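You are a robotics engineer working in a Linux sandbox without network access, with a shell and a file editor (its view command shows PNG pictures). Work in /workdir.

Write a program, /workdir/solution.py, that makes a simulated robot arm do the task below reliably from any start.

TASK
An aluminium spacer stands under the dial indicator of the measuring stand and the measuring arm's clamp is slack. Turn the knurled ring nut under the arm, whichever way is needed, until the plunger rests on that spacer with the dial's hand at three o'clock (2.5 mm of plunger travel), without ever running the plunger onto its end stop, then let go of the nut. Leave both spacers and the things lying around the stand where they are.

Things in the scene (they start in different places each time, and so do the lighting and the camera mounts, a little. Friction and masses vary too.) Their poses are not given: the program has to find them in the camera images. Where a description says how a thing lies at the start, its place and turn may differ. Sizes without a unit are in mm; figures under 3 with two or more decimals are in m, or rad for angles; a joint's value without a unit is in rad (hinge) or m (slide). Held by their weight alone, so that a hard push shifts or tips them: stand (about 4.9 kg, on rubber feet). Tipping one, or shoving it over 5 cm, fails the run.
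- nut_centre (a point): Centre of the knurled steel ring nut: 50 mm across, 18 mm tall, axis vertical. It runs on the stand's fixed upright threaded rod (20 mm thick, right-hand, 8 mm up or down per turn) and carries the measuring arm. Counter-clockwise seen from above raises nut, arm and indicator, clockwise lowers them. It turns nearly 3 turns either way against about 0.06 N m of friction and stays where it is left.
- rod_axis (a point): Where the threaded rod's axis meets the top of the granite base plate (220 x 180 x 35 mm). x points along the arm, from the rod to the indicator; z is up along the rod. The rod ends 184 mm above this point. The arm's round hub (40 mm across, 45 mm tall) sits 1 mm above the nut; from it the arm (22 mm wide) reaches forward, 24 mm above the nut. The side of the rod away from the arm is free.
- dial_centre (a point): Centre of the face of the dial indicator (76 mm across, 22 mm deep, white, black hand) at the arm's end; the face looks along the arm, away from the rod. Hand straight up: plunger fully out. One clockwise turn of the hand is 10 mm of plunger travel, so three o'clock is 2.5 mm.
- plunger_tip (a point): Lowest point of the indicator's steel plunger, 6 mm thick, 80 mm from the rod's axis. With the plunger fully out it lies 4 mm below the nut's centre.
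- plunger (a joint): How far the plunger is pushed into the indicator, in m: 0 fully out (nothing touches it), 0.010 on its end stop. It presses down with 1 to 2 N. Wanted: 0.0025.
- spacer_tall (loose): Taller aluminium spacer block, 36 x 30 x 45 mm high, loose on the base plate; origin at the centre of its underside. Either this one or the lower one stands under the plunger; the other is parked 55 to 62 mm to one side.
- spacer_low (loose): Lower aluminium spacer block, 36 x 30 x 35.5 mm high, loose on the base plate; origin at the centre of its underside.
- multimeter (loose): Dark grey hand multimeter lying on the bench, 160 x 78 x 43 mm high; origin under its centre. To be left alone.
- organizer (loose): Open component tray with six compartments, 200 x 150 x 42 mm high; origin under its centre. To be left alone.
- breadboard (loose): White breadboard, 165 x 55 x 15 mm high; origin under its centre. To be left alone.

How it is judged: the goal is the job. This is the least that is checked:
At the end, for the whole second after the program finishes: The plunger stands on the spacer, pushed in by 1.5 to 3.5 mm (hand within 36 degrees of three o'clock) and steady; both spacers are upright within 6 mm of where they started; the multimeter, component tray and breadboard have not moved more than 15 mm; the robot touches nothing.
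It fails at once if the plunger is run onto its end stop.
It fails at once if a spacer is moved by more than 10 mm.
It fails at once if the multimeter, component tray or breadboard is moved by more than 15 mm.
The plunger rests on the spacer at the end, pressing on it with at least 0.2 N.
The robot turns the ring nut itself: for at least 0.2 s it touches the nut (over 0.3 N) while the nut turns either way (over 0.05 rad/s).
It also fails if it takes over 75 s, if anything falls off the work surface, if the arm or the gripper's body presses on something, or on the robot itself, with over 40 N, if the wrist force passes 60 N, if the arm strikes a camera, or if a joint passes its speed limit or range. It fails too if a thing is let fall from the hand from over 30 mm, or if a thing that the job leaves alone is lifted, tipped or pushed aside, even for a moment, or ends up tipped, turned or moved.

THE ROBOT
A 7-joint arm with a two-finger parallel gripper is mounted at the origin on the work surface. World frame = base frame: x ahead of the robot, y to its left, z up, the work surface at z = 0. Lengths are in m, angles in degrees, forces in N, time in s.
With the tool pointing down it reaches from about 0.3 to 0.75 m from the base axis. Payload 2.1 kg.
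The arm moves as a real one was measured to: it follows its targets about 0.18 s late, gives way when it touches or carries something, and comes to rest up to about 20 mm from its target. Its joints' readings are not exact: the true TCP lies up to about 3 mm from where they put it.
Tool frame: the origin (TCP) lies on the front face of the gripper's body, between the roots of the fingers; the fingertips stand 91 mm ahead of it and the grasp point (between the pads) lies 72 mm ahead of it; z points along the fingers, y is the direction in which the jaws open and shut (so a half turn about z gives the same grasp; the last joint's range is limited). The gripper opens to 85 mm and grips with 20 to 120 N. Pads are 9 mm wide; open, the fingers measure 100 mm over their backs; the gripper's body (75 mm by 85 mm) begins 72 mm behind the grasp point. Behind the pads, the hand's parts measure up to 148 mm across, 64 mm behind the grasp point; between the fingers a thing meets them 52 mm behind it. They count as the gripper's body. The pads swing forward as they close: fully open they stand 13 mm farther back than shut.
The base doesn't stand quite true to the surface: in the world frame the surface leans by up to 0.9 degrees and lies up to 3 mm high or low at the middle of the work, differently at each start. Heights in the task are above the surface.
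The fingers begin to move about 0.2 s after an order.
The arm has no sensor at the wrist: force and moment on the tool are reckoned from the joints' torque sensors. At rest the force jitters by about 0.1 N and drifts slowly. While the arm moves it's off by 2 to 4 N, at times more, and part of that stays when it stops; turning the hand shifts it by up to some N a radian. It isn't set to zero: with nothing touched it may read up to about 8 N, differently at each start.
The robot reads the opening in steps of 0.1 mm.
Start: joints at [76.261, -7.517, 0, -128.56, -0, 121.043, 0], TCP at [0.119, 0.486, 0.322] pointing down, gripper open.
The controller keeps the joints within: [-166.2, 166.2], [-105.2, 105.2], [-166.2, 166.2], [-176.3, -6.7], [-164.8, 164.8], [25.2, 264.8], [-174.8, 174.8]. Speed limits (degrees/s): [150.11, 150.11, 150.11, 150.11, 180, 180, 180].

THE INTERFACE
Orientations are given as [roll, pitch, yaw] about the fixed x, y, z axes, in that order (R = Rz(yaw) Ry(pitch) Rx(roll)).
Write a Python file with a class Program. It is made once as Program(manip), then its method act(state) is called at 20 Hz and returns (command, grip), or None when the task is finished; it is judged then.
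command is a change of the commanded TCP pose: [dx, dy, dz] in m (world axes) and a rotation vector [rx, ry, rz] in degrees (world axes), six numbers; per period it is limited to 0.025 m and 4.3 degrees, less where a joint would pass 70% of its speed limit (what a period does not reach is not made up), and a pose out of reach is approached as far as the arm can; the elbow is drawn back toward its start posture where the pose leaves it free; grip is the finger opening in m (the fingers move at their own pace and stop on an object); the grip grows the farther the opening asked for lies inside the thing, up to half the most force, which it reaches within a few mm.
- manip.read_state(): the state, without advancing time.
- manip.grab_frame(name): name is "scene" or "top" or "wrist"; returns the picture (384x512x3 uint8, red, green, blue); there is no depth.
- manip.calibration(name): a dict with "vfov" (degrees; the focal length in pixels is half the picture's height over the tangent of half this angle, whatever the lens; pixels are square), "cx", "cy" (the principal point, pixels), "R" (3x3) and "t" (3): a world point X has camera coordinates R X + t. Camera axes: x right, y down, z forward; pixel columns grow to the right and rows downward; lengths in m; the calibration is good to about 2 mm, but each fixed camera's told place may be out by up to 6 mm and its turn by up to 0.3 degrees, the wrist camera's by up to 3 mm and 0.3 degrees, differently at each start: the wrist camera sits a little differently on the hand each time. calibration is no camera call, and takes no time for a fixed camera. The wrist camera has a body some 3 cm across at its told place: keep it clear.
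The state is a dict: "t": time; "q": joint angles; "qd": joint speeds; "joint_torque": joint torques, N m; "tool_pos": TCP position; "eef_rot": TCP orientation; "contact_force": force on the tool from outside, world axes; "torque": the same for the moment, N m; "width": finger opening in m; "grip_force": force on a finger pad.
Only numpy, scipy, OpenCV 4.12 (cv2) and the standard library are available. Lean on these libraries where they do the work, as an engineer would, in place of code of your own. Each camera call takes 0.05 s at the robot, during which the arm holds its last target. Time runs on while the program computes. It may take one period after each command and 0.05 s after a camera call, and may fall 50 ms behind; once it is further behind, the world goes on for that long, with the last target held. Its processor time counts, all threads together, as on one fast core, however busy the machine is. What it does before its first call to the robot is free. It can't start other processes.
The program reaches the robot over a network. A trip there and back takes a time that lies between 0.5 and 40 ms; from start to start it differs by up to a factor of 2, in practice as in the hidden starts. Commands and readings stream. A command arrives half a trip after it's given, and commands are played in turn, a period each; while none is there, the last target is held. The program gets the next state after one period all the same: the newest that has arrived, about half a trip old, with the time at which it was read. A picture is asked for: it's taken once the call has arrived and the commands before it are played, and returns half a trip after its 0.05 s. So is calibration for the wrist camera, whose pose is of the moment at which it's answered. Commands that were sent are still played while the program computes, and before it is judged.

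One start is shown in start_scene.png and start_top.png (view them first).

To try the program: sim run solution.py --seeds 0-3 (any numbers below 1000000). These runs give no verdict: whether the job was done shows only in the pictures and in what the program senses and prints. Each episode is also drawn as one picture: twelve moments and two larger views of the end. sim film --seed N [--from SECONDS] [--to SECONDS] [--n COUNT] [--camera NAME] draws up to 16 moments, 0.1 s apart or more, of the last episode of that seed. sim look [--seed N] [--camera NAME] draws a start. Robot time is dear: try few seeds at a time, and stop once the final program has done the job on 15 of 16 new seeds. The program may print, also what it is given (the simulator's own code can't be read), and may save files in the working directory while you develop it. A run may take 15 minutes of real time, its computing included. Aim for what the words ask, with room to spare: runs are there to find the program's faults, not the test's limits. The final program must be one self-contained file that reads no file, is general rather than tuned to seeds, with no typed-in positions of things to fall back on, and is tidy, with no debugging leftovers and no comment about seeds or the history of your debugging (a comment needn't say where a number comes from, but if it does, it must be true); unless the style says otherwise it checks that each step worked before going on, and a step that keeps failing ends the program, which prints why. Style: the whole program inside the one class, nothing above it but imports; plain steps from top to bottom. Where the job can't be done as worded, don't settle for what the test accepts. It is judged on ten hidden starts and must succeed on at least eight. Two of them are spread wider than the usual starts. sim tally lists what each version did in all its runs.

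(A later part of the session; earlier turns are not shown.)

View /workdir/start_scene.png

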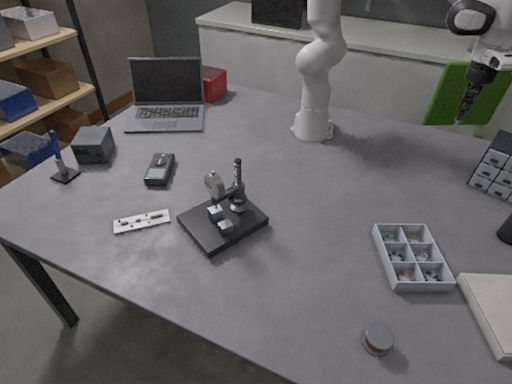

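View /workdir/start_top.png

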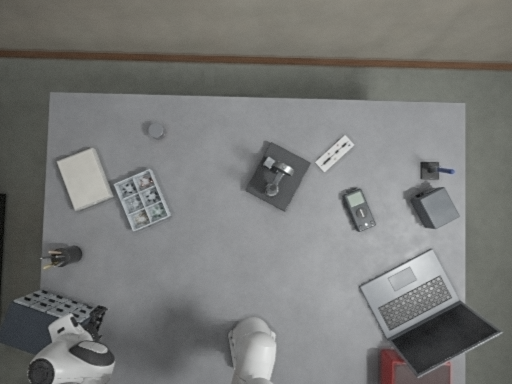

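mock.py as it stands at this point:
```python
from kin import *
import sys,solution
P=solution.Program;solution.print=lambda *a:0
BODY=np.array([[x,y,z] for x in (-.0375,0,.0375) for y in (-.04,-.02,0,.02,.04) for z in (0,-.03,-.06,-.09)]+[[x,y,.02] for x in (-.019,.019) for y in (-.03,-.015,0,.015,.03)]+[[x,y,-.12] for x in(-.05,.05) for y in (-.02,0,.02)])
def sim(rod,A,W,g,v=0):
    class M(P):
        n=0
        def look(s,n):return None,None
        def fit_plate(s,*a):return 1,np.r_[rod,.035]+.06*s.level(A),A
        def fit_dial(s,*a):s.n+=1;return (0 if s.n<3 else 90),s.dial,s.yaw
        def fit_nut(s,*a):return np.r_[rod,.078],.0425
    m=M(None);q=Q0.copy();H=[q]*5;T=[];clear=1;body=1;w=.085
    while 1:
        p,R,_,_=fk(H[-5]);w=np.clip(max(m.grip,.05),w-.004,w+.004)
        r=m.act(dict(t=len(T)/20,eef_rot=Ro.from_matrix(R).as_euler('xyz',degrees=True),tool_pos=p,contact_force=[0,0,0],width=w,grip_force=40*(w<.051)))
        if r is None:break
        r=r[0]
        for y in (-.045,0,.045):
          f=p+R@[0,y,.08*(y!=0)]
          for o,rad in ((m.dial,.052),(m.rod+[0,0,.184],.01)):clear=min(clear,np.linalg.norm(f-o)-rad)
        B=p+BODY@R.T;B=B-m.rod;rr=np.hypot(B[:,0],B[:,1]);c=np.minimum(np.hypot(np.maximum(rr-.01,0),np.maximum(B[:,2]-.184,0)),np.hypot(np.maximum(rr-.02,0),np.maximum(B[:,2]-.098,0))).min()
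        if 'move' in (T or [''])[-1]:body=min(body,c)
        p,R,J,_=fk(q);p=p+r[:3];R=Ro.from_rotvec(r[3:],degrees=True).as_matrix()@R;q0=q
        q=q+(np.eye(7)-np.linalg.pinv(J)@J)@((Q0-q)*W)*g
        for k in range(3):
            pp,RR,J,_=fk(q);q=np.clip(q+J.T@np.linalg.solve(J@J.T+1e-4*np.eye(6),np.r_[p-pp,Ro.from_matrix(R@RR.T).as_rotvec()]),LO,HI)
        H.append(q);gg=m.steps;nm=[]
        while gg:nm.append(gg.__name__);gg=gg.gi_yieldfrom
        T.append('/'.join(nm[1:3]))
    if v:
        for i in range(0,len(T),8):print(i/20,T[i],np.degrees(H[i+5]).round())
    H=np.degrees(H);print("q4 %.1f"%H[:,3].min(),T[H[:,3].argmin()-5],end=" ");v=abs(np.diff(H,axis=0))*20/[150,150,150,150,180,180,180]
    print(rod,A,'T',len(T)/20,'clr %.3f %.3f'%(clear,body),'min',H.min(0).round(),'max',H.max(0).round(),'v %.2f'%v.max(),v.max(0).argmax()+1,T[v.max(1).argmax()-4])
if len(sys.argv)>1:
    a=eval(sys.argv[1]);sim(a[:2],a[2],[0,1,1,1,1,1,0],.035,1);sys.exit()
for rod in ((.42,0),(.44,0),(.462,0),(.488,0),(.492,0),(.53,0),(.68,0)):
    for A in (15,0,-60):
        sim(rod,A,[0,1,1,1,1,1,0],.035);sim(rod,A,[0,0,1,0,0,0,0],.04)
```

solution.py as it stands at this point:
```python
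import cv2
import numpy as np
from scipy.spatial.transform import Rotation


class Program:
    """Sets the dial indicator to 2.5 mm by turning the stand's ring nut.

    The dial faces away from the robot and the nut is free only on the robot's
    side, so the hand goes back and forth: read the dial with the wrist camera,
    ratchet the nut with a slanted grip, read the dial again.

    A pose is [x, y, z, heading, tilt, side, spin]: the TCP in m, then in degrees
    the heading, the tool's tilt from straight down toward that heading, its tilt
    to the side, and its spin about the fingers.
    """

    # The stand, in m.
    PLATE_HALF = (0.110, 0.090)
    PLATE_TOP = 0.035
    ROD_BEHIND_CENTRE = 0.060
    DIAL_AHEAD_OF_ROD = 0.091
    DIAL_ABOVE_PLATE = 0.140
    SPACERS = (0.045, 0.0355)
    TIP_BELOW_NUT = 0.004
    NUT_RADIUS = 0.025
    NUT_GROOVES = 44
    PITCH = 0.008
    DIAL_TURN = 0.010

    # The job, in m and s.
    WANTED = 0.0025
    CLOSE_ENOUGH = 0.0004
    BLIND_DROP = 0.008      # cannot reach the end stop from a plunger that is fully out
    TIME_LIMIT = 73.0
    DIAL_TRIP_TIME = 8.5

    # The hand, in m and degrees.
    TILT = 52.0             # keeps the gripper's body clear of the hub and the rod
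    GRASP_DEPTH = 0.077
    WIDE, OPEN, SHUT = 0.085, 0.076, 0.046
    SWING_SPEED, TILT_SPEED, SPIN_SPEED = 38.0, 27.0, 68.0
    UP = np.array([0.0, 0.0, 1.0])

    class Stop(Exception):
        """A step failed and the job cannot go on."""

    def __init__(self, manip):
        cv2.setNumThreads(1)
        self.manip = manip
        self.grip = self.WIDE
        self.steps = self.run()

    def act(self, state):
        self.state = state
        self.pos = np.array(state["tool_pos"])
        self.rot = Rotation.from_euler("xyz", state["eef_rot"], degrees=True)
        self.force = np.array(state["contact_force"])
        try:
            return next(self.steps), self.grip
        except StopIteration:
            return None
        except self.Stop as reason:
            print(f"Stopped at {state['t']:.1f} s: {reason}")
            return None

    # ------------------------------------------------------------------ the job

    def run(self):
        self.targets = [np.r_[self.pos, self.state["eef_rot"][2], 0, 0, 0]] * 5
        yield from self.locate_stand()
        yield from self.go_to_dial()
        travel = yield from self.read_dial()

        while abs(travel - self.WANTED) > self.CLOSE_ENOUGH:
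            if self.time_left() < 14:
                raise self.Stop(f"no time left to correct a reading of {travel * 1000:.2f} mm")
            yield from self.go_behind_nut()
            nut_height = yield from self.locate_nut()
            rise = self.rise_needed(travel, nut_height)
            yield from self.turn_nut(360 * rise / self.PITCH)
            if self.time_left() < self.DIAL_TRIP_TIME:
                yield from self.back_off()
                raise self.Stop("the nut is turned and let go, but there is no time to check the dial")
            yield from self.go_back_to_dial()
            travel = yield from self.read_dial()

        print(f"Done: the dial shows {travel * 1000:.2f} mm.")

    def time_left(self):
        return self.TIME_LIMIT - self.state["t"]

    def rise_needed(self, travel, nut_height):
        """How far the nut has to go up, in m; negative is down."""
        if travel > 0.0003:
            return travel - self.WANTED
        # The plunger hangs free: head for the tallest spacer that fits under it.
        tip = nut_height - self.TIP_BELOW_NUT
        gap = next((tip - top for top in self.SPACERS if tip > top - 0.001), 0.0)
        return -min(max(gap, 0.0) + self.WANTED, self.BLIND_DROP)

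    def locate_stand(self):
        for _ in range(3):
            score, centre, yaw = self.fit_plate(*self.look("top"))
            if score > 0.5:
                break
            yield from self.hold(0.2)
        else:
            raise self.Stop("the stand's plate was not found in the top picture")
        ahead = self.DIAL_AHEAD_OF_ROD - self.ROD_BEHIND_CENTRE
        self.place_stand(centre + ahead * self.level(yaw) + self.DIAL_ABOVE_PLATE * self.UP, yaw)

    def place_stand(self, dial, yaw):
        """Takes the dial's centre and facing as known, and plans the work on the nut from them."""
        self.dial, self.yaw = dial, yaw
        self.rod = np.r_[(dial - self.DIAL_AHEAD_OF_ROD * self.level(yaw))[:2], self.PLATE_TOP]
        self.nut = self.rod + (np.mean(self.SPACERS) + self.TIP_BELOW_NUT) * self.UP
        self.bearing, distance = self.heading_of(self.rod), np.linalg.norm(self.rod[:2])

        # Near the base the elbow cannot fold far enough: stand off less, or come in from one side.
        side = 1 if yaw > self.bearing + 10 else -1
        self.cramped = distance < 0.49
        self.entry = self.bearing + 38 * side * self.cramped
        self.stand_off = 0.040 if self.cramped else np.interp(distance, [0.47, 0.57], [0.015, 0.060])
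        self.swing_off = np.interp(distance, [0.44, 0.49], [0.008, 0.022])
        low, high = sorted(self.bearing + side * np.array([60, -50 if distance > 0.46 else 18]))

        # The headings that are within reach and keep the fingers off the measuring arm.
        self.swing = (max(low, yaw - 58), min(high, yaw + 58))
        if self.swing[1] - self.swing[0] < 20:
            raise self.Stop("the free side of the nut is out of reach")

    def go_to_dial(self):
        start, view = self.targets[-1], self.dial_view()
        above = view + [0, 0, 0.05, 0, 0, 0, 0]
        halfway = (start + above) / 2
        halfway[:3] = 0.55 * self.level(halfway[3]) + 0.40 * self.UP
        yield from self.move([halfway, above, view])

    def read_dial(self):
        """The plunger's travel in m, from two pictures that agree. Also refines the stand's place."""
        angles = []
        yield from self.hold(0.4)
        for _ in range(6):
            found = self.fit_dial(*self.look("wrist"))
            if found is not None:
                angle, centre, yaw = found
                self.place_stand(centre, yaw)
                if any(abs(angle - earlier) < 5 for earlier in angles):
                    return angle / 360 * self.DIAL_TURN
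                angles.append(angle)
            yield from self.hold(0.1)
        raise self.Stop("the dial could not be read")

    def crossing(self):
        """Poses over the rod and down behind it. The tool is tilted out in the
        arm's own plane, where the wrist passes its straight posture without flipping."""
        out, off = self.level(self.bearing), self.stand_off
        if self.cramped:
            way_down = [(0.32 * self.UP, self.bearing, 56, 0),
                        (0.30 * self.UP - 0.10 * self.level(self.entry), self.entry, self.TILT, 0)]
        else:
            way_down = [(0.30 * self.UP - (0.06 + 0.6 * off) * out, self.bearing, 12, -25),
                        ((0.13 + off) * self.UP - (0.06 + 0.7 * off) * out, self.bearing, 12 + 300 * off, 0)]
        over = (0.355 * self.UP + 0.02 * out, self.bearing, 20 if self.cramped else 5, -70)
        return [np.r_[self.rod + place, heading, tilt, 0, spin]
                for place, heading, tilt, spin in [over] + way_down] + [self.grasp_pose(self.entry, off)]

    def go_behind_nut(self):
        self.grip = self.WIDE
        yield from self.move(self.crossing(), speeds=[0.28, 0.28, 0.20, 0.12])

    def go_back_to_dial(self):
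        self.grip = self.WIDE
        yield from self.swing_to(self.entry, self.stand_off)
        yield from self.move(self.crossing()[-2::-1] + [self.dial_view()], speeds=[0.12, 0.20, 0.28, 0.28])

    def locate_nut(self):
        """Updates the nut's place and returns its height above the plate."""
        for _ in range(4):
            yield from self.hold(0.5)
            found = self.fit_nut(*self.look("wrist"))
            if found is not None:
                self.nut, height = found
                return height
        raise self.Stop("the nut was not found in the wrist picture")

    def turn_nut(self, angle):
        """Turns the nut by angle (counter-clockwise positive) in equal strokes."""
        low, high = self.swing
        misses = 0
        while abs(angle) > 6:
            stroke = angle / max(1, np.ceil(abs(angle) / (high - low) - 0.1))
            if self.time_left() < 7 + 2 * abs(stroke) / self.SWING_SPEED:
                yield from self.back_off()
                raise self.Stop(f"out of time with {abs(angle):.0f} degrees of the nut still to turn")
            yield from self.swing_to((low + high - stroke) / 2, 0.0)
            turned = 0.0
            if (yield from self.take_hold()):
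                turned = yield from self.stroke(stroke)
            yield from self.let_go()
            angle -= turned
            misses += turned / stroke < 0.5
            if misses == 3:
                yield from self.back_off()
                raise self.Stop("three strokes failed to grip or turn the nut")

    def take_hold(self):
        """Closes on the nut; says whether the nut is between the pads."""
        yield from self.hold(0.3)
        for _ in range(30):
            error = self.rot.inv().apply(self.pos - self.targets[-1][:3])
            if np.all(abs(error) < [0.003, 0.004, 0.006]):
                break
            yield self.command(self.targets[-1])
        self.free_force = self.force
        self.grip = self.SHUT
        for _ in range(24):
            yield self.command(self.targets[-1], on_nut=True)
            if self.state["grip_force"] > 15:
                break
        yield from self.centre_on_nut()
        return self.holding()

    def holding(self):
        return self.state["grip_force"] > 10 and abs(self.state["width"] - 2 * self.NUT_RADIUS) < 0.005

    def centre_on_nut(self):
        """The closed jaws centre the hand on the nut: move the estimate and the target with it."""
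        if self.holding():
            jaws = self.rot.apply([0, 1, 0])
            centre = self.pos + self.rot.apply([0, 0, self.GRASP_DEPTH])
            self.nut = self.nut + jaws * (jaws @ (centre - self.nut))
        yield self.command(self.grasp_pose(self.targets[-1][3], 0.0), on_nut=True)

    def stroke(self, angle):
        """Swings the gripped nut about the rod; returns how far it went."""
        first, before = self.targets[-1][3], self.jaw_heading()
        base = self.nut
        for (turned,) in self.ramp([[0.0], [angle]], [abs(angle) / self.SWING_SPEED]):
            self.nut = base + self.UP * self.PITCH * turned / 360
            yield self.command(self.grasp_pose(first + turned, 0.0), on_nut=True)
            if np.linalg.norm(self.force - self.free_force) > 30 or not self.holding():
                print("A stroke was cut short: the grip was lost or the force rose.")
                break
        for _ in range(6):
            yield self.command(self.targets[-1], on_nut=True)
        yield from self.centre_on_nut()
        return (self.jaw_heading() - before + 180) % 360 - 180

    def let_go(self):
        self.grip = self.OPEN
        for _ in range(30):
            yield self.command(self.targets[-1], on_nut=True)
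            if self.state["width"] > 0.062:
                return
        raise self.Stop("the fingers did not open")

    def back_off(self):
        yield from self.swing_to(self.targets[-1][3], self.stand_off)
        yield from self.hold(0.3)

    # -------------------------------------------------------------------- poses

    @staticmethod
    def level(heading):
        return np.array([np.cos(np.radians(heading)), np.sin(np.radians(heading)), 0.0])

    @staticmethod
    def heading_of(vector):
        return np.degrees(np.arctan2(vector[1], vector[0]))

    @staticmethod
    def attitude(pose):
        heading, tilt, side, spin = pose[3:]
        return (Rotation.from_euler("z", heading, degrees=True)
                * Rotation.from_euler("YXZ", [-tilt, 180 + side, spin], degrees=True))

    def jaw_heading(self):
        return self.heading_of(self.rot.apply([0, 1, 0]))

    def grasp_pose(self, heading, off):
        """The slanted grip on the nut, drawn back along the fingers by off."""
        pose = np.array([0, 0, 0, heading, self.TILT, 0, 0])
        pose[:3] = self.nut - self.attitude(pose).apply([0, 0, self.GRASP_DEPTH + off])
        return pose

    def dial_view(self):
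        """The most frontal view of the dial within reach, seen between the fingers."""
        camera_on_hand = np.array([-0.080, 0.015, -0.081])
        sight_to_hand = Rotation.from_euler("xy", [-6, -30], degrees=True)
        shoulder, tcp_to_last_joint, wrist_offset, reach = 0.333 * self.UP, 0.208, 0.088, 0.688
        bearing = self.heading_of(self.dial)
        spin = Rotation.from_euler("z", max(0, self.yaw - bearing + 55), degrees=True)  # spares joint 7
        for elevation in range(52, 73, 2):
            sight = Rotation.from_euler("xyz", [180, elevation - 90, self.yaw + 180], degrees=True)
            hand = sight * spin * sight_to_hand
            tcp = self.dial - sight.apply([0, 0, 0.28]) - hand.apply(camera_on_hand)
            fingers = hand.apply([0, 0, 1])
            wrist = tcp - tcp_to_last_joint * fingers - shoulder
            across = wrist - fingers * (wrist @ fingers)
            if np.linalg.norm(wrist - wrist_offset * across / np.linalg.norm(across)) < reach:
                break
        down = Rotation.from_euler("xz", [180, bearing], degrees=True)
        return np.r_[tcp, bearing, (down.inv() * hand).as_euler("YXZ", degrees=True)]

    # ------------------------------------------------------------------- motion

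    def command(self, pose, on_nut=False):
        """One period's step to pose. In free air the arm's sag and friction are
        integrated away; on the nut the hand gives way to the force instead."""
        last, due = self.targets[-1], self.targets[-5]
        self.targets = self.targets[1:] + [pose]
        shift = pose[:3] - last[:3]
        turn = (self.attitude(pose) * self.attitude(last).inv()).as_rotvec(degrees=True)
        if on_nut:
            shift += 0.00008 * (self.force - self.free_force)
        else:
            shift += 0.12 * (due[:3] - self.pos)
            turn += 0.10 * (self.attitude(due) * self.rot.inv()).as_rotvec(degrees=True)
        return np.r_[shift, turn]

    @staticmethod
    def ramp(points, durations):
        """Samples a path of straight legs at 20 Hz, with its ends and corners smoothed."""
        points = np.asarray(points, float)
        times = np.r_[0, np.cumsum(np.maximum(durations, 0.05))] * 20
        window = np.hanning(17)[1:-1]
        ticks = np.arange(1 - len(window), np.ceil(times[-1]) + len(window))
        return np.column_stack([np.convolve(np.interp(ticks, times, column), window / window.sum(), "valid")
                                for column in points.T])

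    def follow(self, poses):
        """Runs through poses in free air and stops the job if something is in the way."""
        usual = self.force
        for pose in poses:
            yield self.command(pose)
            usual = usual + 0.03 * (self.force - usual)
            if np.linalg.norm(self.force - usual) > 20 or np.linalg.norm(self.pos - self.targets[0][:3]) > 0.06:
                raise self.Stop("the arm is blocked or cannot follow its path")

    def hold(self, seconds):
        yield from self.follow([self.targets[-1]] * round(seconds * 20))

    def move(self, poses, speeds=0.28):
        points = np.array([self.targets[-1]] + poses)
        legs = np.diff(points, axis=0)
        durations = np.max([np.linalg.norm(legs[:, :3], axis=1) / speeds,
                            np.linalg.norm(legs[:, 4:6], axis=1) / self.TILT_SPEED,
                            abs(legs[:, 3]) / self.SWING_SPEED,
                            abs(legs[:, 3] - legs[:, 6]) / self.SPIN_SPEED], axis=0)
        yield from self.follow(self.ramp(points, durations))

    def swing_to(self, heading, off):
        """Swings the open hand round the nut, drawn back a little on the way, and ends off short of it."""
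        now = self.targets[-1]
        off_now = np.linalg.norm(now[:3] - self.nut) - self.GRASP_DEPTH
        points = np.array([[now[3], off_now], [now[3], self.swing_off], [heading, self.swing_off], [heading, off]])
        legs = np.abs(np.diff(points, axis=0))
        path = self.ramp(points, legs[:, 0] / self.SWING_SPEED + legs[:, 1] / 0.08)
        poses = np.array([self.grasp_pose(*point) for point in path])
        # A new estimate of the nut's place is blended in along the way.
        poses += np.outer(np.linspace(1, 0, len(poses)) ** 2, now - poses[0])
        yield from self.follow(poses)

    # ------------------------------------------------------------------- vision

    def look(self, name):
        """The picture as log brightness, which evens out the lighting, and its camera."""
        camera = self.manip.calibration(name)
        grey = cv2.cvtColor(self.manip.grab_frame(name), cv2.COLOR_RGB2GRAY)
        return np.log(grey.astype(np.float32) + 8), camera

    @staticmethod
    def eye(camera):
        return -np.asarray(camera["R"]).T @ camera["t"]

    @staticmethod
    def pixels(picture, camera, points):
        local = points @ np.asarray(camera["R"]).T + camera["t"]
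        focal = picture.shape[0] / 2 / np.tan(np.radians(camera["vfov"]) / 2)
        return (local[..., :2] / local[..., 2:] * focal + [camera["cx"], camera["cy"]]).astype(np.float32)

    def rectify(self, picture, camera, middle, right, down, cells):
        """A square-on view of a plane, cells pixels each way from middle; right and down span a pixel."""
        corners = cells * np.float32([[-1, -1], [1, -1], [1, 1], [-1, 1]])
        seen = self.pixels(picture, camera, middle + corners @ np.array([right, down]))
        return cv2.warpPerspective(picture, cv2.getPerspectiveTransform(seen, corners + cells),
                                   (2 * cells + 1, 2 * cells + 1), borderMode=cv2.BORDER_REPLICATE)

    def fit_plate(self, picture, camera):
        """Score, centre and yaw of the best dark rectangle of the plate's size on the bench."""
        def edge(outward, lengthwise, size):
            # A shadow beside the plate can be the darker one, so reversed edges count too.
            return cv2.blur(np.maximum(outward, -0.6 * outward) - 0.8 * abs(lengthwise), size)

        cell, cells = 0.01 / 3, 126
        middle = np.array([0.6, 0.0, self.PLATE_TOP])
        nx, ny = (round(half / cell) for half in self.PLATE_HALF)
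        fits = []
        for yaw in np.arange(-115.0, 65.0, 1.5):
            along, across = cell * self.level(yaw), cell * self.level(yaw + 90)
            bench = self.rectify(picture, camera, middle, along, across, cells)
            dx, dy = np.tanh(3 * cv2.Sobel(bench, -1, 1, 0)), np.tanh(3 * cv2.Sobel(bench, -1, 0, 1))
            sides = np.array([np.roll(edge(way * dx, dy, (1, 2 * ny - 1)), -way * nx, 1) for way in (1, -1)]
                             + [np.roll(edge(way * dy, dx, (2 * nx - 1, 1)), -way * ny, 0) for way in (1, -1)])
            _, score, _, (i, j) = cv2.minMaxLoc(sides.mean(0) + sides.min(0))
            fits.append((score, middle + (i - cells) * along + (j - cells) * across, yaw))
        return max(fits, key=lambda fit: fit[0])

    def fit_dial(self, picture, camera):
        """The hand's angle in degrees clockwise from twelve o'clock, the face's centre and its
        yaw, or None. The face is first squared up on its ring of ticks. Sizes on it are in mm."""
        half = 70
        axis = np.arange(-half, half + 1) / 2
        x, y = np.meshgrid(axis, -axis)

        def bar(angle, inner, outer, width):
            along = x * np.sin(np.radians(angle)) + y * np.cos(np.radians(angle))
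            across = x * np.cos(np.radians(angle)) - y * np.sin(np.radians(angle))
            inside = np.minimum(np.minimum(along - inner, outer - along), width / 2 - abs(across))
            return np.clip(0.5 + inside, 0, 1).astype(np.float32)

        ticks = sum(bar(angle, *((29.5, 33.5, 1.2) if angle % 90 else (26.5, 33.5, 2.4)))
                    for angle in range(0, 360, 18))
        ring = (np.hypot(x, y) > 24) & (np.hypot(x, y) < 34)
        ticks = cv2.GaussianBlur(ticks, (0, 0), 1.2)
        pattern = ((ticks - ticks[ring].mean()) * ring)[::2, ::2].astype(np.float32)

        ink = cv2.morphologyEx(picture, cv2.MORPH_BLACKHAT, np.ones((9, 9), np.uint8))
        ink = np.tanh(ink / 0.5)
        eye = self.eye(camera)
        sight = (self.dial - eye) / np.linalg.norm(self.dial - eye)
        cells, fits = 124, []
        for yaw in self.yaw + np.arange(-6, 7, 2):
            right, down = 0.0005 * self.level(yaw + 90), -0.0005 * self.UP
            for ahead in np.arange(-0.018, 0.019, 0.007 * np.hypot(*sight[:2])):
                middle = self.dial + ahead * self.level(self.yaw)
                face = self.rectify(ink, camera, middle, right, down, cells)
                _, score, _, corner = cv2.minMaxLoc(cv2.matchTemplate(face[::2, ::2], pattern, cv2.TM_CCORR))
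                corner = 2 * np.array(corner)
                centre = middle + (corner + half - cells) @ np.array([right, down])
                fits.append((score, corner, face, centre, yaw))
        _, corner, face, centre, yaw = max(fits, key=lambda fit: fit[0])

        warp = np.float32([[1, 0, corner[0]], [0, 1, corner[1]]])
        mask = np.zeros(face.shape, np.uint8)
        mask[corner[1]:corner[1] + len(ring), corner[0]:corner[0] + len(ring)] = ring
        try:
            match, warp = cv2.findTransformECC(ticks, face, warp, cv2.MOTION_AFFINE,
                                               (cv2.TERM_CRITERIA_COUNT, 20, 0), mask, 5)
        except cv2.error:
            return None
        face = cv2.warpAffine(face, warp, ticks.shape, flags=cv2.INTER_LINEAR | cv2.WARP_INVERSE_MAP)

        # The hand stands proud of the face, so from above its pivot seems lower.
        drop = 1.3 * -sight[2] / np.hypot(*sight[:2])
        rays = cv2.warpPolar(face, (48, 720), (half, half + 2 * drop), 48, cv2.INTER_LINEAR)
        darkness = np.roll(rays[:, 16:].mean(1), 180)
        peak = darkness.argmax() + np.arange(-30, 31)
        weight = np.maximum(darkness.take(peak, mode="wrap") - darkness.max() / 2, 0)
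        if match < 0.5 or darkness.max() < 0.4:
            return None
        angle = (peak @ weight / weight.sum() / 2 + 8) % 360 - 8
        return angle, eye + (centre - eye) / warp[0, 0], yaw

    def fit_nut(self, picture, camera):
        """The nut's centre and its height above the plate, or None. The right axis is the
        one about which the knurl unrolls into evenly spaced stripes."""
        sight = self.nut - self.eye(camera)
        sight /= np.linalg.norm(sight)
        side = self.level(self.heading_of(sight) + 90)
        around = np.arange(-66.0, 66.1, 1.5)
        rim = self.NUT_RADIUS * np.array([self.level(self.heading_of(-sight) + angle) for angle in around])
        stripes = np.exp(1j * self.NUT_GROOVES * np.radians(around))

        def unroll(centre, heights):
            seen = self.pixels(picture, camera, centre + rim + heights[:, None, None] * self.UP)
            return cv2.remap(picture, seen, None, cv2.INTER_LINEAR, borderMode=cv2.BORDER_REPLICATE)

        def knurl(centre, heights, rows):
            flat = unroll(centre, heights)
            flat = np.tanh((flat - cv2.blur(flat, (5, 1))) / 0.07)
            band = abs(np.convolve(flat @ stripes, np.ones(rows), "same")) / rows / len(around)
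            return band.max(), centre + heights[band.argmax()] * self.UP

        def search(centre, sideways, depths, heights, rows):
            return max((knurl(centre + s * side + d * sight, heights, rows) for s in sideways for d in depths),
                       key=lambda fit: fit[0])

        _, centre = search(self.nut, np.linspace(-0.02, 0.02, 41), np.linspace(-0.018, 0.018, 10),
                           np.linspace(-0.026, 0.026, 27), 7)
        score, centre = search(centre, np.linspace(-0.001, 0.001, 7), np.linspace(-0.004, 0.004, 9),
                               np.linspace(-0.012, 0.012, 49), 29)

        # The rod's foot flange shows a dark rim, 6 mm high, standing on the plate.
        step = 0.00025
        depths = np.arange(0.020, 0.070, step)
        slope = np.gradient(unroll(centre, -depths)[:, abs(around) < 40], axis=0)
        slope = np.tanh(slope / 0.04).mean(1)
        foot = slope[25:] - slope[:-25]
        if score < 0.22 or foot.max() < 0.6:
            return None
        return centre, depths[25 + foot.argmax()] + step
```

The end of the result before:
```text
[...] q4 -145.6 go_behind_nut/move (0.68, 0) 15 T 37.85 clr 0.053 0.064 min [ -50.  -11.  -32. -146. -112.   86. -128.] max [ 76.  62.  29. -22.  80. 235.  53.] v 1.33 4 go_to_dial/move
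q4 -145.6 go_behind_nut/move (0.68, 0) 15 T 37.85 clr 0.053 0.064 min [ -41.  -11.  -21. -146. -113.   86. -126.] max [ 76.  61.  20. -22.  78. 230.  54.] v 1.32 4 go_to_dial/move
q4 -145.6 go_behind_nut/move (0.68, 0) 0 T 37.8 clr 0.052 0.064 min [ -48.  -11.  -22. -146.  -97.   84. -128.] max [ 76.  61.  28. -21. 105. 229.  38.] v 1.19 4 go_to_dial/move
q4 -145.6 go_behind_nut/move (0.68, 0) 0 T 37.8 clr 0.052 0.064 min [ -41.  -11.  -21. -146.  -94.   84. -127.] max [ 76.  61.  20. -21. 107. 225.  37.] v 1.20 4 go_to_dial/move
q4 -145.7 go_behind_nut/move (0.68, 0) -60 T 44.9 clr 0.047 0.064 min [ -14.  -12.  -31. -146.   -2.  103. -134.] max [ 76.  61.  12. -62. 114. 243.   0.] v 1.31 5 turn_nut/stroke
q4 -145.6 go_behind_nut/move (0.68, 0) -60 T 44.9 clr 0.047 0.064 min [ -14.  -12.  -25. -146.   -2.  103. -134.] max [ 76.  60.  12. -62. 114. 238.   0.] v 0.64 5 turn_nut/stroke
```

```bash
cd /workdir; python3 - <<'E'
s=open('solution.py').read()
def rep(a,b):
    global s
    assert a in s,a
    s=s.replace(a,b)
a=s.index("        self.bearing, distance");b=s.index("        if self.swing[1]")
s=s[:a]+'''        self.bearing = self.heading_of(self.rod)

        # Near the base the elbow cannot fold far enough for the hand to keep its full distance.
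        self.room = np.interp(np.linalg.norm(self.rod[:2]), [0.45, 0.58], [0, 1])
        self.stand_off = 0.004 + 0.056 * self.room
        self.swing_off = min(0.022, self.stand_off + 0.002)

        # The headings that are within reach and keep the fingers off the measuring arm.
        self.swing = (max(self.bearing - 60, yaw - 58), min(self.bearing + 50, yaw + 58))
'''+s[b:]
a=s.index("        out, off = self.level");b=s.index("    def go_behind_nut")
s=s[:a]+'''        def pose(behind, above, tilt, spin):
            return np.r_[self.rod - behind * self.level(self.bearing) + above * self.UP, self.bearing, tilt, 0, spin]

        return [pose(-0.02, 0.355, 5, -70),
                pose(0.072 + 0.024 * self.room, 0.30, 4 + 8 * self.room, -20),
                pose(0.064 + 0.038 * self.room, 0.105 + 0.085 * self.room, 16 + 14 * self.room, 0),
                self.grasp_pose(self.bearing, self.stand_off)]

'''+s[b:]
rep("self.swing_to(self.entry,","self.swing_to(self.bearing,")
rep("                            abs(legs[:, 3]) / self.SWING_SPEED,\n","")
rep("""        yield from self.swing_to(self.targets[-1][3], self.stand_off)""","""        yield from self.swing_to(self.targets[-1][3], max(self.stand_off, 0.015))""")
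rep("""        points = np.array([[now[3], off_now], [now[3], self.swing_off], [heading, self.swing_off], [heading, off]])""","""        off_between = max(self.swing_off, off)
        points = np.array([[now[3], off_now], [now[3], off_between], [heading, off_between], [heading, off]])""")
open('solution.py','w').write(s)
m=open('mock.py').read().replace("(.42,0),(.44,0),(.462,0),(.488,0),(.492,0),(.53,0),(.68,0)","(.435,0),(.45,0),(.47,0),(.50,0),(.54,0),(.6,0)").replace("(15,0,-60)","(5,-60)")
open('mock.py','w').write(m)
E
export OMP_NUM_THREADS=1 OPENBLAS_NUM_THREADS=1; python3 mock.py
```

```text
q4 -176.3 go_behind_nut/move (0.435, 0) 5 T 37.65 clr 0.050 0.011 min [ -52.  -35.  -27. -176.  -76.   91. -125.] max [ 76.  34.  30. -87.  80. 257.  21.] v 0.76 3 go_back_to_dial/move
q4 -176.3 go_behind_nut/move (0.435, 0) 5 T 37.65 clr 0.050 0.011 min [ -28.  -35.  -20. -176.  -74.   91. -124.] max [ 76.  32.  21. -87.  78. 255.  11.] v 0.43 5 turn_nut/swing_to
q4 -176.3 go_behind_nut/move (0.435, 0) -60 T 43.5 clr 0.044 0.011 min [  -9.  -35.  -37. -176.   -5.  108. -139.] max [  76.   34.   13. -113.  105.  256.   25.] v 0.99 3 go_back_to_dial/move
q4 -176.3 go_behind_nut/move (0.435, 0) -60 T 43.5 clr 0.044 0.011 min [  -8.  -35.  -34. -176.   -3.  108. -139.] max [  76.   34.   11. -113.   99.  255.   16.] v 0.75 3 go_behind_nut/move
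q4 -174.6 go_behind_nut/move (0.45, 0) 5 T 37.65 clr 0.050 0.016 min [ -51.  -32.  -25. -175.  -76.   90. -126.] max [ 76.  32.  28. -83.  80. 254.  19.] v 0.99 3 go_back_to_dial/move
q4 -174.6 go_behind_nut/move (0.45, 0) 5 T 37.65 clr 0.050 0.016 min [ -27.  -32.  -19. -175.  -74.   90. -125.] max [ 76.  32.  19. -83.  78. 252.  10.] v 0.42 5 turn_nut/swing_to
q4 -174.6 go_behind_nut/move (0.45, 0) -60 T 43.5 clr 0.044 0.016 min [ -10.  -32.  -36. -175.   -5.  108. -140.] max [  76.   35.   13. -113.  105.  253.   23.] v 1.27 3 go_back_to_dial/move
q4 -174.6 go_behind_nut/move (0.45, 0) -60 T 43.5 clr 0.044 0.016 min [  -7.  -32.  -33. -175.   -3.  108. -140.] max [  76.   35.   10. -113.   99.  253.   14.] v 0.87 3 go_behind_nut/move
q4 -173.1 go_behind_nut/move (0.47, 0) 5 T 38.0 clr 0.050 0.023 min [ -51.  -29.  -24. -173.  -76.   88. -127.] max [ 76.  32.  27. -76.  81. 251.  17.] v 0.86 3 go_back_to_dial/move
q4 -173.1 go_behind_nut/move (0.47, 0) 5 T 38.0 clr 0.050 0.023 min [ -27.  -29.  -19. -173.  -74.   88. -126.] max [ 76.  33.  16. -76.  79. 249.   8.] v 0.43 5 turn_nut/swing_to
q4 -173.1 go_behind_nut/move (0.47, 0) -60 T 44.2 clr 0.044 0.023 min [ -10.  -29.  -35. -173.   -5.  108. -141.] max [  76.   37.   13. -109.  105.  250.   19.] v 1.03 3 go_back_to_dial/move
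q4 -173.0 go_behind_nut/move (0.47, 0) -60 T 44.2 clr 0.044 0.023 min [  -7.  -29.  -32. -173.   -2.  108. -141.] max [  76.   36.    8. -109.   99.  249.   11.] v 0.68 3 go_behind_nut/move
q4 -170.6 go_behind_nut/move (0.5, 0) 5 T 38.25 clr 0.050 0.034 min [ -49.  -25.  -22. -171.  -77.   84. -129.] max [ 76.  38.  25. -64.  83. 246.  14.] v 0.93 3 go_back_to_dial/move
q4 -170.6 go_behind_nut/move (0.5, 0) 5 T 38.25 clr 0.050 0.034 min [ -27.  -25.  -18. -171.  -75.   84. -128.] max [ 76.  38.  12. -64.  80. 245.   8.] v 0.44 5 go_back_to_dial/swing_to
q4 -170.6 go_behind_nut/move (0.5, 0) -60 T 44.9 clr 0.043 0.034 min [ -12.  -25.  -33. -171.   -4.  107. -142.] max [  76.   39.   12. -103.  106.  245.   15.] v 0.98 3 go_back_to_dial/move
q4 -170.6 go_behind_nut/move (0.5, 0) -60 T 44.9 clr 0.043 0.034 min [ -10.  -25.  -31. -171.   -2.  107. -141.] max [  76.   38.    7. -103.  101.  245.    8.] v 0.57 7 go_behind_nut/move
q4 -167.1 go_behind_nut/move (0.54, 0) 5 T 37.85 clr 0.052 0.047 min [ -47.  -21.  -20. -167.  -79.   89. -127.] max [ 76.  39.  21. -63.  87. 240.  13.] v 0.93 3 go_back_to_dial/move
q4 -167.1 go_behind_nut/move (0.54, 0) 5 T 37.85 clr 0.052 0.047 min [ -26.  -21.  -19. -167.  -77.   89. -127.] max [ 76.  38.   8. -63.  84. 239.  13.] v 0.46 5 go_back_to_dial/swing_to
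q4 -167.1 go_behind_nut/move (0.54, 0) -60 T 44.85 clr 0.043 0.047 min [ -15.  -21.  -31. -167.   -4.  104. -142.] max [ 76.  42.  10. -93. 107. 239.  11.] v 0.85 3 go_back_to_dial/move
q4 -167.1 go_behind_nut/move (0.54, 0) -60 T 44.85 clr 0.043 0.047 min [ -12.  -21.  -29. -167.   -2.  105. -142.] max [ 76.  42.   5. -93. 104. 239.   5.] v 0.56 7 go_behind_nut/move
q4 -160.0 go_behind_nut/move (0.6, 0) 5 T 37.9 clr 0.054 0.064 min [ -42.  -13.  -21. -160.  -85.   99. -124.] max [ 76.  41.  17. -64.  93. 232.  22.] v 1.07 3 go_back_to_dial/move
q4 -160.0 go_behind_nut/move (0.6, 0) 5 T 37.9 clr 0.054 0.064 min [ -28.  -13.  -20. -160.  -82.   99. -124.] max [ 76.  41.   2. -64.  90. 232.  23.] v 0.49 5 go_back_to_dial/swing_to
q4 -160.0 go_behind_nut/move (0.6, 0) -60 T 45.05 clr 0.043 0.064 min [ -17.  -13.  -28. -160.   -3.  100. -140.] max [ 76.  48.   6. -76. 110. 239.   6.] v 0.77 3 go_back_to_dial/move
q4 -160.0 go_behind_nut/move (0.6, 0) -60 T 45.05 clr 0.043 0.064 min [ -15.  -13.  -27. -160.   -2.  100. -140.] max [ 76.  48.   3. -76. 108. 238.   2.] v 0.54 7 go_behind_nut/move
```

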